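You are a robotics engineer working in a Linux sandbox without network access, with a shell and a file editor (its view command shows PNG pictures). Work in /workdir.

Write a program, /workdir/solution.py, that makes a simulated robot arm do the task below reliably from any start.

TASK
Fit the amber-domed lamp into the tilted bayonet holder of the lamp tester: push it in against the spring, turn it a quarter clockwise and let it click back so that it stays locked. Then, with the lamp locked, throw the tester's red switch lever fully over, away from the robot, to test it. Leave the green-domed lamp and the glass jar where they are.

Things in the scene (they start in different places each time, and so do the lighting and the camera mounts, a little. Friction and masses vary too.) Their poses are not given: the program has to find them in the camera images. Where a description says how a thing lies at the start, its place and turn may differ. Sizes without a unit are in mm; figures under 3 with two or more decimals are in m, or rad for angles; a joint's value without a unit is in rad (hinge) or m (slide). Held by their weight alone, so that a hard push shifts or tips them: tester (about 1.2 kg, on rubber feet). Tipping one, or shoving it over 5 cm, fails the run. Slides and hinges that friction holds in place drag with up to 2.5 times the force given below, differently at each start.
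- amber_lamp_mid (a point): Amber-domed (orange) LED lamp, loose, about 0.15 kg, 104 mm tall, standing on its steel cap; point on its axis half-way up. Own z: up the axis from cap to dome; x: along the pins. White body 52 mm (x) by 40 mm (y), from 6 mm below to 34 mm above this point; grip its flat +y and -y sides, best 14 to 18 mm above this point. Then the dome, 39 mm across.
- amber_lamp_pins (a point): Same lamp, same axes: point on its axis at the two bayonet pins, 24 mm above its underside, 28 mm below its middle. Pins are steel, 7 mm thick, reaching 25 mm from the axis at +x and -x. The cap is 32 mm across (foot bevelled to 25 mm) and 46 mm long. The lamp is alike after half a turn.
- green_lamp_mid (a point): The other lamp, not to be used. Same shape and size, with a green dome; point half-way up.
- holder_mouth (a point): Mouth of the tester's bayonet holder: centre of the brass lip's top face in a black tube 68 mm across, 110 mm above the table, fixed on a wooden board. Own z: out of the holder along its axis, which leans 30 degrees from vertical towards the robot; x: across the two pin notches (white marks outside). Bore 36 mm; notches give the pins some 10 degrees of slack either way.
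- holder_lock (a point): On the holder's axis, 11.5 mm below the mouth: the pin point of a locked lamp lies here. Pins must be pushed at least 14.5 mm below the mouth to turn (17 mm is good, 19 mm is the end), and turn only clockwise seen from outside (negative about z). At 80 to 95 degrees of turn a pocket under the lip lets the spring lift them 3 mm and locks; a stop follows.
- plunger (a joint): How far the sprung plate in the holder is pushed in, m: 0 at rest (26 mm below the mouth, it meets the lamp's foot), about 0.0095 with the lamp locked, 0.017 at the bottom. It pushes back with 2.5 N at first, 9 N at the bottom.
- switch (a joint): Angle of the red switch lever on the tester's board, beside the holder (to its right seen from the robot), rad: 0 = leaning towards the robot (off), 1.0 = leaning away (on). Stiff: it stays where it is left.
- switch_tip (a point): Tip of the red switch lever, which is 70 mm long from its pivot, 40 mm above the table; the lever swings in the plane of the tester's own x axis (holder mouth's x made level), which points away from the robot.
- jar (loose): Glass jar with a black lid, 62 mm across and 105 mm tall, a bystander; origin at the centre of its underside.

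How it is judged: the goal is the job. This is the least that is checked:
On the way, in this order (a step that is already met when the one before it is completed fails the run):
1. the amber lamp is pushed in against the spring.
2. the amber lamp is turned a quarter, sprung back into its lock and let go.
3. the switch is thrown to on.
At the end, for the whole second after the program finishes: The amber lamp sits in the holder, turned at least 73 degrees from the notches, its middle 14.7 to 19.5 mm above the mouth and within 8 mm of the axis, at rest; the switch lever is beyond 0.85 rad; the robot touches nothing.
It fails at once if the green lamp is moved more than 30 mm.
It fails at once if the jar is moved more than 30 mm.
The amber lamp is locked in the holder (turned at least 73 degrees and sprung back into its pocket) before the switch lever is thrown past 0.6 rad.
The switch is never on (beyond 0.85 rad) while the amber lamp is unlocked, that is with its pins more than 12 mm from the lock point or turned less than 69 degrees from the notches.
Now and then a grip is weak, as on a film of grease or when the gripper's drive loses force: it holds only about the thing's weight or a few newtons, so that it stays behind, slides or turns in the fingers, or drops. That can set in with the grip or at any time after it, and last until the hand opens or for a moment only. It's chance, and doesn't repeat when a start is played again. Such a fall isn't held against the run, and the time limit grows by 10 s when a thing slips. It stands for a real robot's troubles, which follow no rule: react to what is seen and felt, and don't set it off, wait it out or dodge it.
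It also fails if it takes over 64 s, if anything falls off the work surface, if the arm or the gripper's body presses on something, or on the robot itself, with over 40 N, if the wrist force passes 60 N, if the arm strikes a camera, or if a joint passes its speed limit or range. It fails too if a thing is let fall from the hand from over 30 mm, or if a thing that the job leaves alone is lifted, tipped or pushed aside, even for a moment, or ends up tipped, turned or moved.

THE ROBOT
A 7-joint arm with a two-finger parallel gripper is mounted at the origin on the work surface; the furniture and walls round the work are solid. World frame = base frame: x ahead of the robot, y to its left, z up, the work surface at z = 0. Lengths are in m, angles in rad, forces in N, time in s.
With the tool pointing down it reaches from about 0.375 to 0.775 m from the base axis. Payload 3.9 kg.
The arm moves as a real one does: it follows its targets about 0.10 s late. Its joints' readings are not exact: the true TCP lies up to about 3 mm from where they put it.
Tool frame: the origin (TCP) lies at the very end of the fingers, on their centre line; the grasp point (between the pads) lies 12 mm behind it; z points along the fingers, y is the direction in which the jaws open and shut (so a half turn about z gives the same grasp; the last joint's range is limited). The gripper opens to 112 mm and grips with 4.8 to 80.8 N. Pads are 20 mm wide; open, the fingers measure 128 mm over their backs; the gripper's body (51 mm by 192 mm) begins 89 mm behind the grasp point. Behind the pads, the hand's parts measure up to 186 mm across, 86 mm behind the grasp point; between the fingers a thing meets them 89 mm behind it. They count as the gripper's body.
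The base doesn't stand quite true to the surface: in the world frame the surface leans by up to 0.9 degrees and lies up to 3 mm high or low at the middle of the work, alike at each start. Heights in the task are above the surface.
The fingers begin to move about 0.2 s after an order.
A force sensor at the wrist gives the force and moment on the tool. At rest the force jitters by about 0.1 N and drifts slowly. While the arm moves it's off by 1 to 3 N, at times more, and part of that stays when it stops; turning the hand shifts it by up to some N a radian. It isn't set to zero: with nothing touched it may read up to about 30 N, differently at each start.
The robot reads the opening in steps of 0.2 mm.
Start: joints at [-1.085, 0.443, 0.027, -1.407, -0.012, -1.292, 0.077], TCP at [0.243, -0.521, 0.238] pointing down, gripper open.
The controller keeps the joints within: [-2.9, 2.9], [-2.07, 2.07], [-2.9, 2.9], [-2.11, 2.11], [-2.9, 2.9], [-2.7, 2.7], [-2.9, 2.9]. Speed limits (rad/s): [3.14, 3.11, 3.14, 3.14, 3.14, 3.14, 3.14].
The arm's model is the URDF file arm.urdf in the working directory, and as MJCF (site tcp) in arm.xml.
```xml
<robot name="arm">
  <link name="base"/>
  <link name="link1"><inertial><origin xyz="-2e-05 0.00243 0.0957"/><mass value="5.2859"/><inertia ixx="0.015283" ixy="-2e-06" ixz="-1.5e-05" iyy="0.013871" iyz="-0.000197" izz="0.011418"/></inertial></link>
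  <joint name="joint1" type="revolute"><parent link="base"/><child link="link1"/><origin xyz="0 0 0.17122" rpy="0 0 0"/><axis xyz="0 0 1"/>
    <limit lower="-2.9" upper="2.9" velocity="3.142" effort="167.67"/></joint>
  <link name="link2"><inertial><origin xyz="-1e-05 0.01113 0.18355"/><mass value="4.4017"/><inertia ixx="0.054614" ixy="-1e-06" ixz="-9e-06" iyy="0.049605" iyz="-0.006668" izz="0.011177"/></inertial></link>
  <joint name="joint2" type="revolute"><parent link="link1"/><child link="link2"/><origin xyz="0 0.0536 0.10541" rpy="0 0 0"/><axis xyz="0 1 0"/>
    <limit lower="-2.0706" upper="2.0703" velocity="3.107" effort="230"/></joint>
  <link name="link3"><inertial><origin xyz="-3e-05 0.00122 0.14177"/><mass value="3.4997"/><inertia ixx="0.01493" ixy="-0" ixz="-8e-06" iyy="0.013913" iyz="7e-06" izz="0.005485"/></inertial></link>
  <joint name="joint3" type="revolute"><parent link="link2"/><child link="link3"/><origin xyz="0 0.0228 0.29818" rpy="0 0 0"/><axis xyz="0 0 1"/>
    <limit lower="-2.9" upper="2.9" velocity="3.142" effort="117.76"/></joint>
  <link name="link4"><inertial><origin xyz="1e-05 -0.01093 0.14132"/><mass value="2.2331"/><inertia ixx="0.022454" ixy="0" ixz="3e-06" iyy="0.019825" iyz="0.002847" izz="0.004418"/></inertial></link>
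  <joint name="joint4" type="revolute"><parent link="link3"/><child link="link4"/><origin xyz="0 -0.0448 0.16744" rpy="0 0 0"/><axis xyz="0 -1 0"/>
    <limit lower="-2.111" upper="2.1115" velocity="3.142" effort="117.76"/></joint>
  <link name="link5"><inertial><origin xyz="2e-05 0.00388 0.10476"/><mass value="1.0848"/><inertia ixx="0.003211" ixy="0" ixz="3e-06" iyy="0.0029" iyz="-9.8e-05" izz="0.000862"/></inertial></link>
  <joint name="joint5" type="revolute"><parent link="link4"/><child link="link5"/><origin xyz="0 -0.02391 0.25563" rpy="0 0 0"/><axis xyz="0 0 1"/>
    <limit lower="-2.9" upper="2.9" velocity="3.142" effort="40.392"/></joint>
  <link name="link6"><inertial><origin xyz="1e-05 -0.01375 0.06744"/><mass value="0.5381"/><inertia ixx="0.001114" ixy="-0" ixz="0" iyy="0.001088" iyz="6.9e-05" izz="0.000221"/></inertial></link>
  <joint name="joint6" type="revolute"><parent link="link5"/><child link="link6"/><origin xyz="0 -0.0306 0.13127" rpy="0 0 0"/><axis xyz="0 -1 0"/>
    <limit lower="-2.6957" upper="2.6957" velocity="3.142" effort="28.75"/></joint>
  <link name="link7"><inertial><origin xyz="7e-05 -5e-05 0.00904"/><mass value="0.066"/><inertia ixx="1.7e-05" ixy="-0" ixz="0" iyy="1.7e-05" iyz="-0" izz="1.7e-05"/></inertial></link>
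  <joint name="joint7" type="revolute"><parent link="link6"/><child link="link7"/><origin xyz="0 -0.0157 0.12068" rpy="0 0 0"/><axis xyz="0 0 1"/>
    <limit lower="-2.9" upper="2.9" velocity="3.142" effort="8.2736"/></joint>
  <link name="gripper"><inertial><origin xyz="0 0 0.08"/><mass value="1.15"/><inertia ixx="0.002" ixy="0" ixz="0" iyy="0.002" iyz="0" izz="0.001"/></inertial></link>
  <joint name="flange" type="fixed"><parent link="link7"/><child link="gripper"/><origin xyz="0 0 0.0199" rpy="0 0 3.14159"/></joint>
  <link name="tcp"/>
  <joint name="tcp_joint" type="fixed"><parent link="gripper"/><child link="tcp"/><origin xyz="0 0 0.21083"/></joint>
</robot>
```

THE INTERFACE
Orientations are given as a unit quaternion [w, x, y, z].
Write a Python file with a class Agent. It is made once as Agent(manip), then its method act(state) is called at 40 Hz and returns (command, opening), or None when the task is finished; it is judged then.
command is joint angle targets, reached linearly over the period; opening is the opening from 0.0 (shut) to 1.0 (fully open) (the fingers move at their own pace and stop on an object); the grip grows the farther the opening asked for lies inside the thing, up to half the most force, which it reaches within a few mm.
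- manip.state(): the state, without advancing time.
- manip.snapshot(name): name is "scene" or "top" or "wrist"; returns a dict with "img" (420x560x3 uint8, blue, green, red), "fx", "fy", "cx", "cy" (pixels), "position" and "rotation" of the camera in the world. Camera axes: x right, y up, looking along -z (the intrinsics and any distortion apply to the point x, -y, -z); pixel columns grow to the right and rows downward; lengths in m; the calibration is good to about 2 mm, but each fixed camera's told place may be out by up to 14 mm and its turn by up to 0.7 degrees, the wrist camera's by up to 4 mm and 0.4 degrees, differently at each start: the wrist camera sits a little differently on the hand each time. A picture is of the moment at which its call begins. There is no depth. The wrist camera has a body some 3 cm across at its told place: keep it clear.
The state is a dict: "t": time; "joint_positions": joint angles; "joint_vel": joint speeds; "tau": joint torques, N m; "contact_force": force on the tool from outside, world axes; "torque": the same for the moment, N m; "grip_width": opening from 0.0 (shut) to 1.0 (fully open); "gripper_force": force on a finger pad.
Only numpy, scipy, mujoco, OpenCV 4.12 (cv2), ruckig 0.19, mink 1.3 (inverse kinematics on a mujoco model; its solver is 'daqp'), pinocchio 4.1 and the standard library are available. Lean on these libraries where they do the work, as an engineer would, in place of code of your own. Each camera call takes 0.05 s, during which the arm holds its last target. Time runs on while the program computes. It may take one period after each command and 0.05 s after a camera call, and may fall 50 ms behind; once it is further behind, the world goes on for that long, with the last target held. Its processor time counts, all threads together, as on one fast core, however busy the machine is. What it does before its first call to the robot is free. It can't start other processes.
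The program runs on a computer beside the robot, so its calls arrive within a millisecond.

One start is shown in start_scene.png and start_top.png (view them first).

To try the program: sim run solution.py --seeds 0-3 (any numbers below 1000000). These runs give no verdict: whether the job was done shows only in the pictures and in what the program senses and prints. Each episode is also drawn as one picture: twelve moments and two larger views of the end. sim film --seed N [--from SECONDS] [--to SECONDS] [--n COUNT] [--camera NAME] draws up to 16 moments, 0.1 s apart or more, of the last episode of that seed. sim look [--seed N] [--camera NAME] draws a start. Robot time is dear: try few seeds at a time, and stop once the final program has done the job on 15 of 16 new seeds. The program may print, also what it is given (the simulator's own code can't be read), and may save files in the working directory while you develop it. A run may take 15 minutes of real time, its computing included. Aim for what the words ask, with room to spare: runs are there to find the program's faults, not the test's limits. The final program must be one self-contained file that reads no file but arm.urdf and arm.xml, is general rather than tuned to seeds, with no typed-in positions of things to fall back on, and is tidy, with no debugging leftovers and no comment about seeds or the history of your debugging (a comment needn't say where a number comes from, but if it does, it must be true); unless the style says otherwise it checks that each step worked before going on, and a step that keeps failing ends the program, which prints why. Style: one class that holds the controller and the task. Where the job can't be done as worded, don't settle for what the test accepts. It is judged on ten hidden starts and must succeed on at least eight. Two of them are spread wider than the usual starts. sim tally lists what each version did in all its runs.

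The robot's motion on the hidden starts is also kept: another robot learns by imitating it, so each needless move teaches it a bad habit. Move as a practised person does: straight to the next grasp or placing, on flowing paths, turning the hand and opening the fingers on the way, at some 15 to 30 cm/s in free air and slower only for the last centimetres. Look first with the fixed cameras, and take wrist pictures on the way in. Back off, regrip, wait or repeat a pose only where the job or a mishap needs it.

View /workdir/start_scene.png

View /workdir/start_top.png

```bash
cd /workdir; ls -la; cat arm.xml; sim --help; nproc; python -V
```

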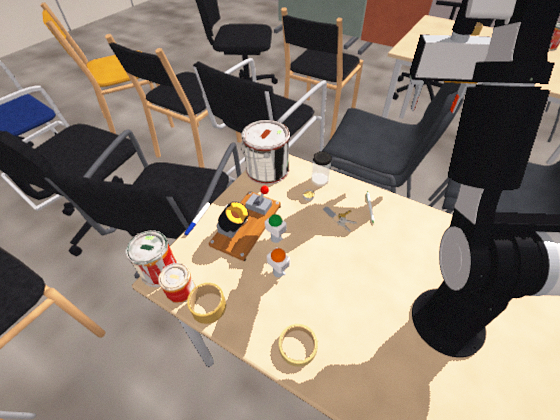

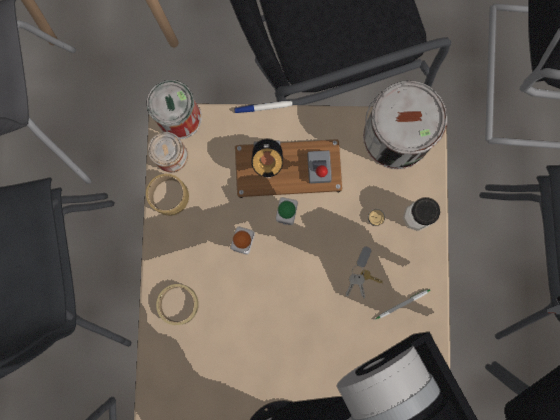

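```text
total 748
drwxr-xr-x  3 agent agent   4096 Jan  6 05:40 .
drwxr-xr-x 23 root  root    4096 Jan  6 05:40 ..
-rw-r--r--  1 agent agent   3468 Jan  1  1970 arm.urdf
-rw-r--r--  1 agent agent   2406 Jan  1  1970 arm.xml
drwxr-xr-x  2 agent agent   4096 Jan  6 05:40 pics
-rw-r--r--  1 agent agent 412603 Jan  1  1970 start_scene.png
-rw-r--r--  1 agent agent 328382 Jan  1  1970 start_top.png
<mujoco model="arm">
  <compiler angle="radian" eulerseq="XYZ"/>
  <worldbody>
    <body name="link1" pos="0 0 0.17122" euler="0 0 0">
      <joint name="joint1" axis="0 0 1" range="-2.9 2.9" armature="4.43"/>
      <inertial pos="-2e-05 0.00243 0.0957" mass="5.2859" fullinertia="0.015283 0.013871 0.011418 -2e-06 -1.5e-05 -0.000197"/>
      <body name="link2" pos="0 0.0536 0.10541" euler="0 0 0">
        <joint name="joint2" axis="0 1 0" range="-2.0706 2.0703" armature="7.36"/>
        <inertial pos="-1e-05 0.01113 0.18355" mass="4.4017" fullinertia="0.054614 0.049605 0.011177 -1e-06 -9e-06 -0.006668"/>
        <body name="link3" pos="0 0.0228 0.29818" euler="0 0 0">
          <joint name="joint3" axis="0 0 1" range="-2.9 2.9" armature="2.54"/>
          <inertial pos="-3e-05 0.00122 0.14177" mass="3.4997" fullinertia="0.01493 0.013913 0.005485 -0 -8e-06 7e-06"/>
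          <body name="link4" pos="0 -0.0448 0.16744" euler="0 0 0">
            <joint name="joint4" axis="0 -1 0" range="-2.111 2.1115" armature="1.55"/>
            <inertial pos="1e-05 -0.01093 0.14132" mass="2.2331" fullinertia="0.022454 0.019825 0.004418 0 3e-06 0.002847"/>
            <body name="link5" pos="0 -0.02391 0.25563" euler="0 0 0">
              <joint name="joint5" axis="0 0 1" range="-2.9 2.9" armature="0.265"/>
              <inertial pos="2e-05 0.00388 0.10476" mass="1.0848" fullinertia="0.003211 0.0029 0.000862 0 3e-06 -9.8e-05"/>
              <body name="link6" pos="0 -0.0306 0.13127" euler="0 0 0">
                <joint name="joint6" axis="0 -1 0" range="-2.6957 2.6957" armature="0.163"/>
                <inertial pos="1e-05 -0.01375 0.06744" mass="0.5381" fullinertia="0.001114 0.001088 0.000221 -0 0 6.9e-05"/>
                <body name="link7" pos="0 -0.0157 0.12068" euler="0 0 0">
                  <joint name="joint7" axis="0 0 1" range="-2.9 2.9" armature="0.0205"/>
                  <inertial pos="7e-05 -5e-05 0.00904" mass="0.066" fullinertia="1.7e-05 1.7e-05 1.7e-05 -0 0 -0"/>
                  <body name="gripper" pos="0 0 0.0199" euler="0 0 3.14159">
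                    <inertial pos="0 0 0.080" mass="1.15" diaginertia="0.002 0.002 0.001"/>
                    <site name="tcp" pos="0 0 0.21083"/>
                  </body>
                </body>
              </body>
            </body>
          </body>
        </body>
      </body>
    </body>
  </worldbody>
</mujoco>usage: sim [-h] {run,look,film,tally} ...

positional arguments:
  {run,look,film,tally}

options:
  -h, --help            show this help message and exit
4
Python 3.13.15
```

```bash
cd /workdir; for c in run look film tally; do sim $c --help; done; ls pics; sim look --seed 1 --camera wrist; sim look --seed 1; ls pics
```

```text
usage: sim run [-h] [--seeds SEEDS] [--film] program

positional arguments:
  program

options:
  -h, --help     show this help message and exit
  --seeds SEEDS
  --film
usage: sim look [-h] [--seed SEED] [--camera CAMERA]

options:
  -h, --help       show this help message and exit
  --seed SEED
  --camera CAMERA
usage: sim film [-h] [--seed SEED] [--from START] [--to STOP] [--n N]
                [--camera CAMERA]

options:
  -h, --help       show this help message and exit
  --seed SEED
  --from START
  --to STOP
  --n N
  --camera CAMERA
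usage: sim tally [-h] [program]

positional arguments:
  program

options:
  -h, --help  show this help message and exit
picture: /workdir/pics/look_1.png
picture: /workdir/pics/look_2.png
look_1.png
look_2.png
```

View /workdir/pics/look_1.png

View /workdir/pics/look_2.png

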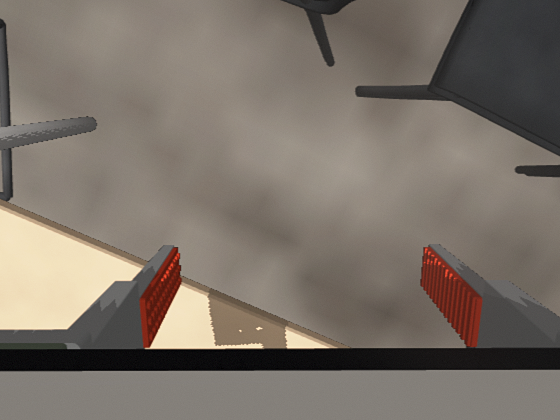

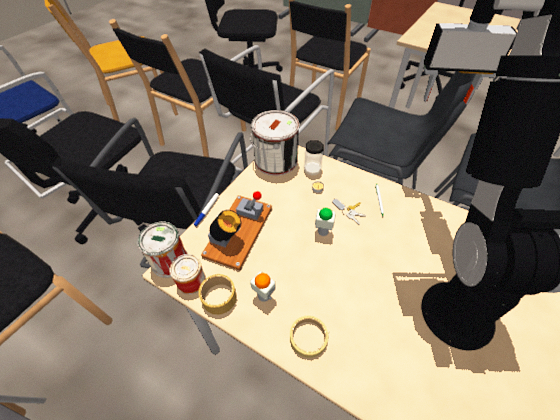

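```bash
cd /workdir; mkdir -p dev data; cat > dev/probe0.py <<'E'
import numpy as np, pickle, os, glob
class Agent:
    def __init__(s,m):
        s.m=m
    def act(s,st):
        d={n:s.m.snapshot(n) for n in ("scene","top","wrist")}
        d['st']=st
        k=len(glob.glob('/workdir/data/s_*.pkl'))
        pickle.dump(d,open(f'/workdir/data/s_{int(d["top"]["position"][0]*1e7)}.pkl','wb'))
        print(int(d["top"]["position"][0]*1e7))
        for n in ("scene","top","wrist"): print(n,{k:(np.round(v,4).tolist()) for k,v in d[n].items() if k!='img'})
        print(st)
        return None
E
time sim run dev/probe0.py --seeds 0-1; ls data pics
```

```text
seed 0: ran (1.45 s)
  peaks (forces smoothed over 0.04 s; joint_speed as a share of its limit): {'wrist_N': 0.03, 'joint_speed': 0.0}
  printed:
    3254908
    scene {'fx': 326.9263, 'fy': 326.9263, 'cx': 282.2247, 'cy': 207.8497, 'position': [0.1959, 0.473, 0.7946], 'rotation': [-0.2192, -0.0841, 0.3271, 0.9153]}
    top {'fx': 619.4894, 'fy': 619.4894, 'cx': 289.7195, 'cy': 214.7378, 'position': [0.3255, 0.0034, 1.3937], 'rotation': [-0.7045, -0.046, 0.0528, 0.7062]}
    wrist {'fx': 434.8574, 'fy': 434.8574, 'cx': 274.7823, 'cy': 203.5524, 'position': [0.2888, -0.5843, 0.4278], 'rotation': [-0.2151, 0.0269, -0.1216, 0.9686]}
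    {'t': 0.0, 'joint_positions': array([-1.08510871,  0.44353131,  0.02748506, -1.4080271 , -0.01210107,
           -1.29160293,  0.07700331]), 'joint_vel': array([-9.42493670e-04, -2.94088457e-04, -7.43289788e-04,  1.08163186e-04,
           -5.15639052e-05,  1.06857469e-03,  1.54062067e-04]), 'tau': array([ 1.78929429e-01, -3.31446921e+01, -1.44914231e+00,  1.29869696e+01,
           -7.14723758e-01, -8.18312161e-03,  1.25202501e-02]), 'contact_force': array([ 2.21903788,  4.15605576, -6.95444411]), 'torque': array([ 0.1300922 , -0.01135687,  0.0327603 ]), 'gripper_force': 0.0, 'grip_width': 1.0001516503122212}
seed 1: ran (1.45 s)
  peaks (forces smoothed over 0.04 s; joint_speed as a share of its limit): {'wrist_N': 0.03, 'joint_speed': 0.0}
  printed:
    3153624
    scene {'fx': 326.9263, 'fy': 326.9263, 'cx': 282.2247, 'cy': 207.8497, 'position': [0.2156, 0.4936, 0.7894], 'rotation': [-0.2529, -0.0918, 0.3256, 0.9064]}
    top {'fx': 619.4894, 'fy': 619.4894, 'cx': 289.7195, 'cy': 214.7378, 'position': [0.3154, -0.0044, 1.383], 'rotation': [-0.6994, -0.0381, 0.0439, 0.7124]}
    wrist {'fx': 434.8574, 'fy': 434.8574, 'cx': 274.7823, 'cy': 203.5524, 'position': [0.2888, -0.5843, 0.4278], 'rotation': [-0.2151, 0.0269, -0.1216, 0.9686]}
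    {'t': 0.0, 'joint_positions': array([-1.08510653,  0.44353331,  0.02748202, -1.40802927, -0.01210046,
           -1.29159716,  0.07699899]), 'joint_vel': array([-8.19186056e-04,  1.90687332e-05,  8.65497528e-04,  8.37644984e-04,
            5.42841818e-05,  4.28511909e-04,  3.95644159e-04]), 'tau': array([ 1.80758561e-01, -3.31310816e+01, -1.44259925e+00,  1.30031713e+01,
           -7.02599712e-01, -2.95574253e-03,  1.23071465e-02]), 'contact_force': array([ 0.58880949, -4.03975843, -1.79539306]), 'torque': array([ 0.01299868, -0.00687089,  0.0022135 ]), 'gripper_force': 0.0, 'grip_width': 1.0001516503122212}
2 run
data:
s_3153624.pkl
s_3254908.pkl

pics:
look_1.png
look_2.png

real	0m2.183s
user	0m0.019s
sys	0m0.005s
```

```bash
cd /workdir; sim run dev/probe0.py --seeds 2-13 | grep -E "^seed|^    [0-9]+$" | tee /tmp/o.txt; python - <<'E'
import re,os
t=open('/tmp/o.txt').read()
m=re.findall(r'seed (\d+):.*\n\s+(\d+)',t)+[('0','3254908'),('1','3153624')]
for s,k in m: os.rename(f'data/s_{k}.pkl',f'data/start{s}.pkl')
import pickle,cv2,numpy as np
for cam,box in (('top',(130,60,470,330)),('scene',(110,100,450,370))):
    ims=[]
    for s in range(12):
        d=pickle.load(open(f'data/start{s}.pkl','rb'))
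        im=d[cam]['img'][box[1]:box[3],box[0]:box[2]]
        im=cv2.resize(im,None,fx=1.5,fy=1.5,interpolation=cv2.INTER_CUBIC); cv2.putText(im,str(s),(5,20),0,.7,(255,255,0),2); ims.append(im)
    cv2.imwrite(f'/tmp/{cam}.png',np.vstack([np.hstack(ims[i*4:i*4+4]) for i in range(3)]))
E
```

View /tmp/top.png

View /tmp/scene.png

```text
seed 2: ran (1.45 s)
    3086841
seed 3: ran (1.45 s)
    3229970
seed 4: ran (1.45 s)
    3191863
seed 5: ran (1.45 s)
    2961501
seed 6: ran (1.45 s)
    3003992
seed 7: ran (1.45 s)
    3146699
seed 8: ran (1.45 s)
    2948447
seed 9: ran (1.45 s)
    2988185
seed 10: ran (1.45 s)
    3093748
seed 11: ran (1.45 s)
    2926819
seed 12: ran (1.45 s)
    2965294
seed 13: ran (1.45 s)
    3197806
```

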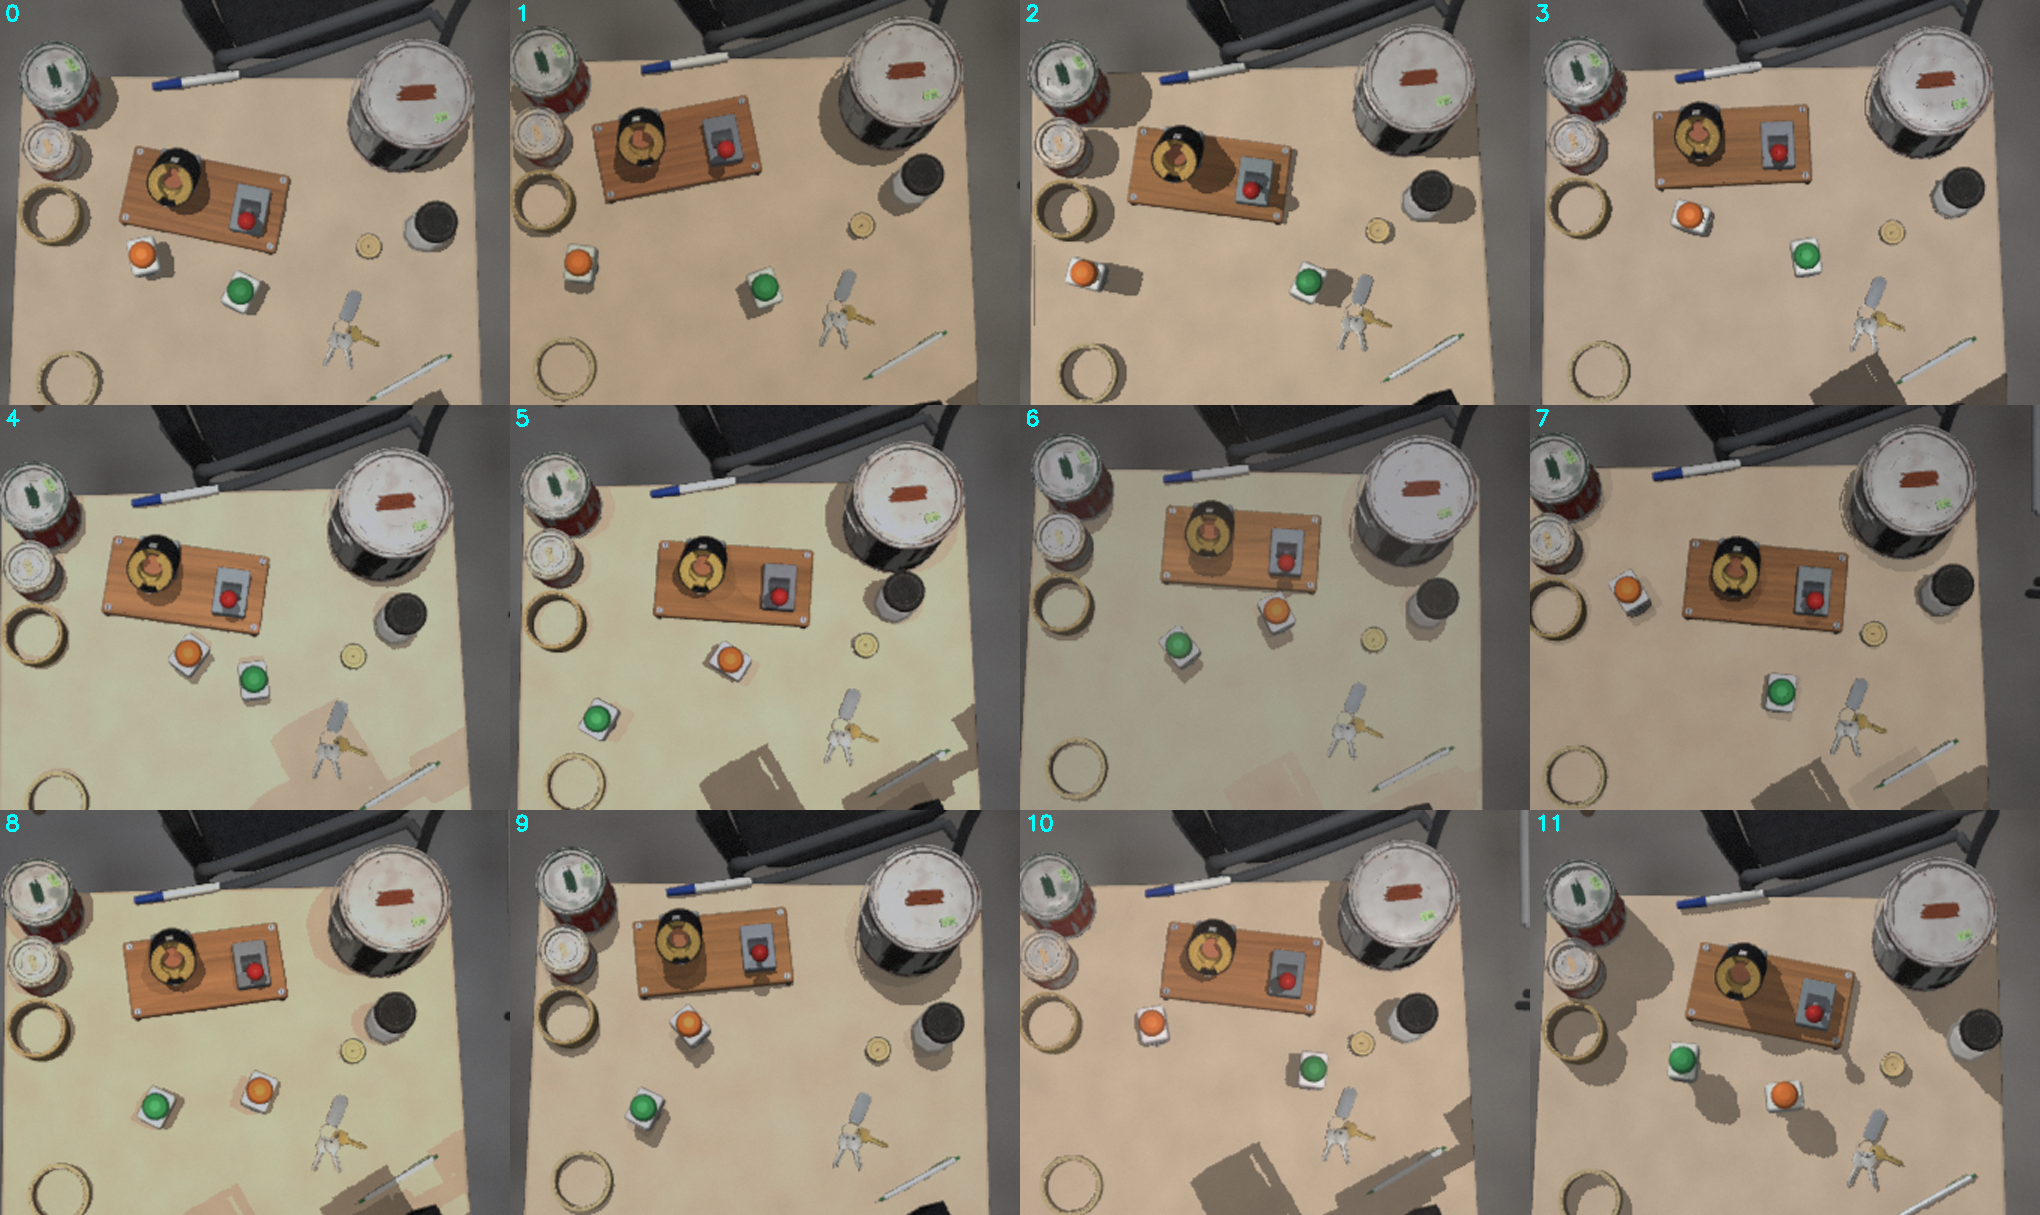

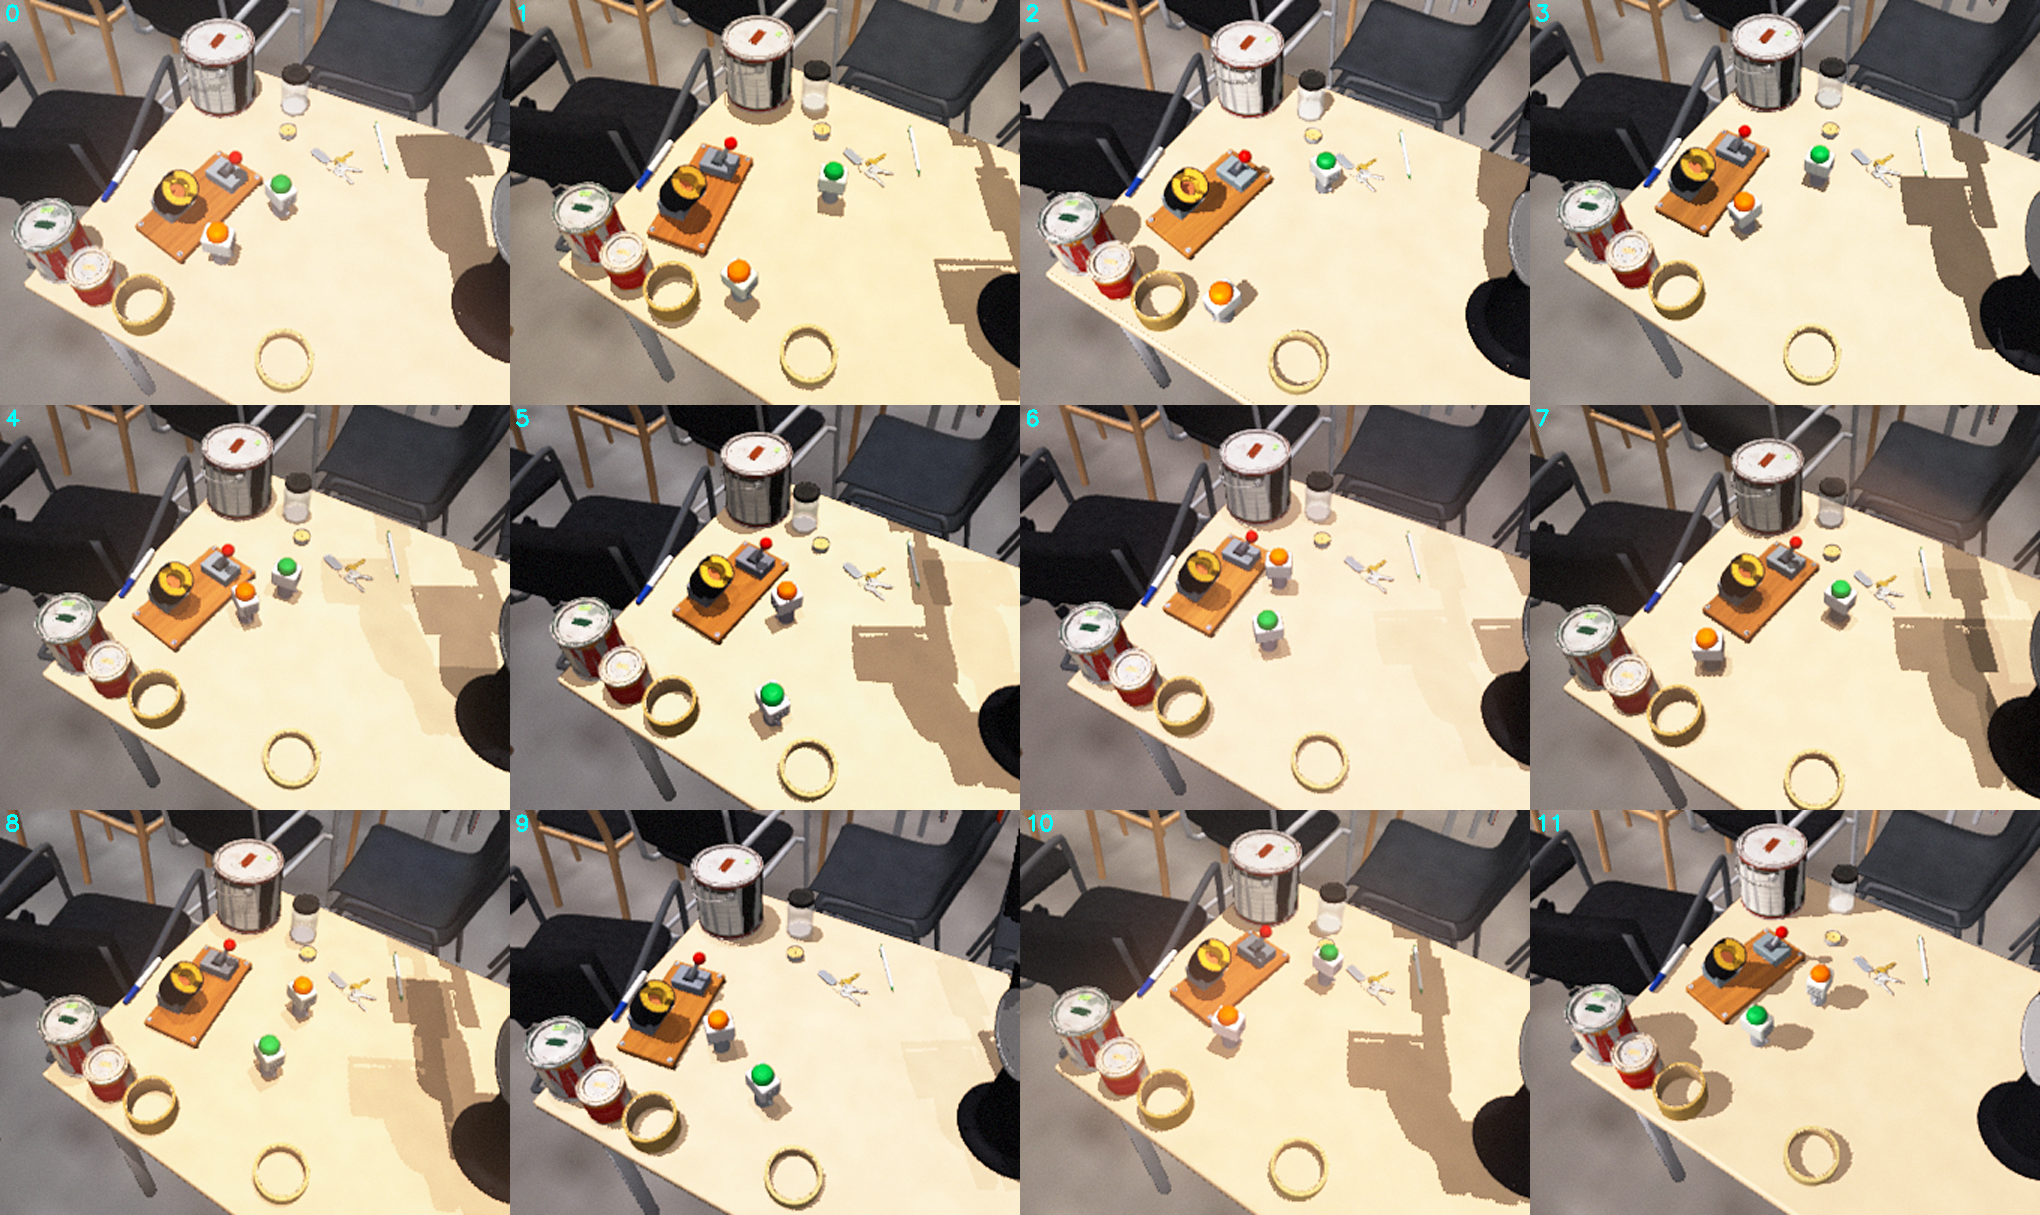

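```bash
cd /workdir; cat > dev/c.py <<'E'
import numpy as np, pickle, cv2, mujoco
from scipy.spatial.transform import Rotation as Ro
np.set_printoptions(precision=4,suppress=True,linewidth=160)
M=mujoco.MjModel.from_xml_path('/workdir/arm.xml'); D=mujoco.MjData(M)
def fk(q):
    D.qpos[:]=q; mujoco.mj_kinematics(M,D); return D.site_xpos[0].copy(),D.site_xmat[0].reshape(3,3).copy()
def camR(c): return Ro.from_quat(c['rotation'],scalar_first=True).as_matrix()@np.diag([1,-1,-1])
def ray(c,uv): 
    r=camR(c)@np.array([(uv[0]-c['cx'])/c['fx'],(uv[1]-c['cy'])/c['fy'],1]); return r/np.linalg.norm(r)
def onz(c,uv,z):
    r=ray(c,uv); p=np.array(c['position']); return p+r*(z-p[2])/r[2]
def proj(c,P):
    x=(np.array(P)-c['position'])@camR(c); return np.stack([x[...,0]/x[...,2]*c['fx']+c['cx'],x[...,1]/x[...,2]*c['fy']+c['cy']],-1)
def tri(l):
    A=np.zeros((3,3));b=np.zeros(3)
    for c,uv in l:
        r=ray(c,uv);Q=np.eye(3)-np.outer(r,r);A+=Q;b+=Q@c['position']
    return np.linalg.solve(A,b)
def load(n): return pickle.load(open(f'/workdir/data/{n}.pkl','rb'))
E
cd dev; python - <<'E'
from c import *
d=load('start0'); p,R=fk(d['st']['joint_positions']); print(p,R)
w=d['wrist']; print(R.T@(w['position']-p)); print(R.T@camR(w)); print(w.keys())
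ims=[]
for s in (0,6,2,11):
  d=load(f'start{s}'); ims.append(cv2.resize(d['top']['img'][100:280,170:370],None,fx=5,fy=5,interpolation=cv2.INTER_CUBIC))
cv2.imwrite('/tmp/a.png',np.vstack([np.hstack(ims[:2]),np.hstack(ims[2:])]))
for s in range(14):
  d=load(f'start{s}'); h=cv2.cvtColor(d['top']['img'],cv2.COLOR_BGR2HSV)
  out=[]
  for name,m,z in (('amb',cv2.inRange(h,(5,180,120),(18,255,255)),.09),('red',cv2.inRange(h,(0,180,100),(3,255,255))|cv2.inRange(h,(172,180,100),(180,255,255)),.1),('brass',cv2.inRange(h,(17,125,90),(30,255,255)),.11)):
    n,l,st,c=cv2.connectedComponentsWithStats(m); i=1+st[1:,4].argmax(); out.append((name,st[i,4],onz(d['top'],c[i],z)[:2],np.median(h[l==i],0)))
  print(s,*[x for o in out for x in o])
E
```

View /tmp/a.png

```text
[ 0.2431 -0.5207  0.2378] [[ 0.4231 -0.9061 -0.0005]
 [-0.9061 -0.4231  0.0013]
 [-0.0014 -0.0001 -1.    ]]
[ 0.0767 -0.0144 -0.19  ]
[[ 0.0002 -0.9693 -0.2457]
 [ 1.      0.0003 -0.0002]
 [ 0.0002 -0.2457  0.9693]]
dict_keys(['img', 'fx', 'fy', 'cx', 'cy', 'position', 'rotation'])
0 amb 169 [0.4775 0.128 ] [ 11. 185. 192.] red 93 [ 0.5243 -0.0187] [  1. 188. 151.] brass 401 [0.574  0.0897] [ 20. 132. 164.]
1 amb 209 [0.4287 0.2236] [ 11. 186. 179.] red 88 [0.5833 0.0152] [  1.  191.  149.5] brass 407 [0.5893 0.1336] [ 17. 141. 143.]
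2 amb 143 [0.4455 0.2358] [ 11. 186. 195.] red 70 [ 0.5572 -0.0084] [  1. 189. 143.] brass 407 [0.6011 0.1006] [ 19. 138. 172.]
3 amb 167 [0.5125 0.0859] [ 11. 186. 189.] red 80 [ 0.6016 -0.0425] [  1.  189.  140.5] brass 381 [0.6222 0.0748] [ 19. 134. 148.]
4 amb 153 [0.4831 0.0438] [ 12. 185. 181.] red 89 [ 0.5562 -0.0145] [  1. 192. 161.] brass 449 [0.5987 0.0936] [ 20. 139. 169.]
5 amb 146 [0.463  0.0029] [ 11. 186. 181.] red 82 [ 0.5513 -0.0694] [  1.  193.  157.5] brass 430 [0.5892 0.0423] [ 21.  138.  175.5]
Traceback (most recent call last):
  File "<stdin>", line 12, in <module>
ValueError: attempt to get argmax of an empty sequence
```

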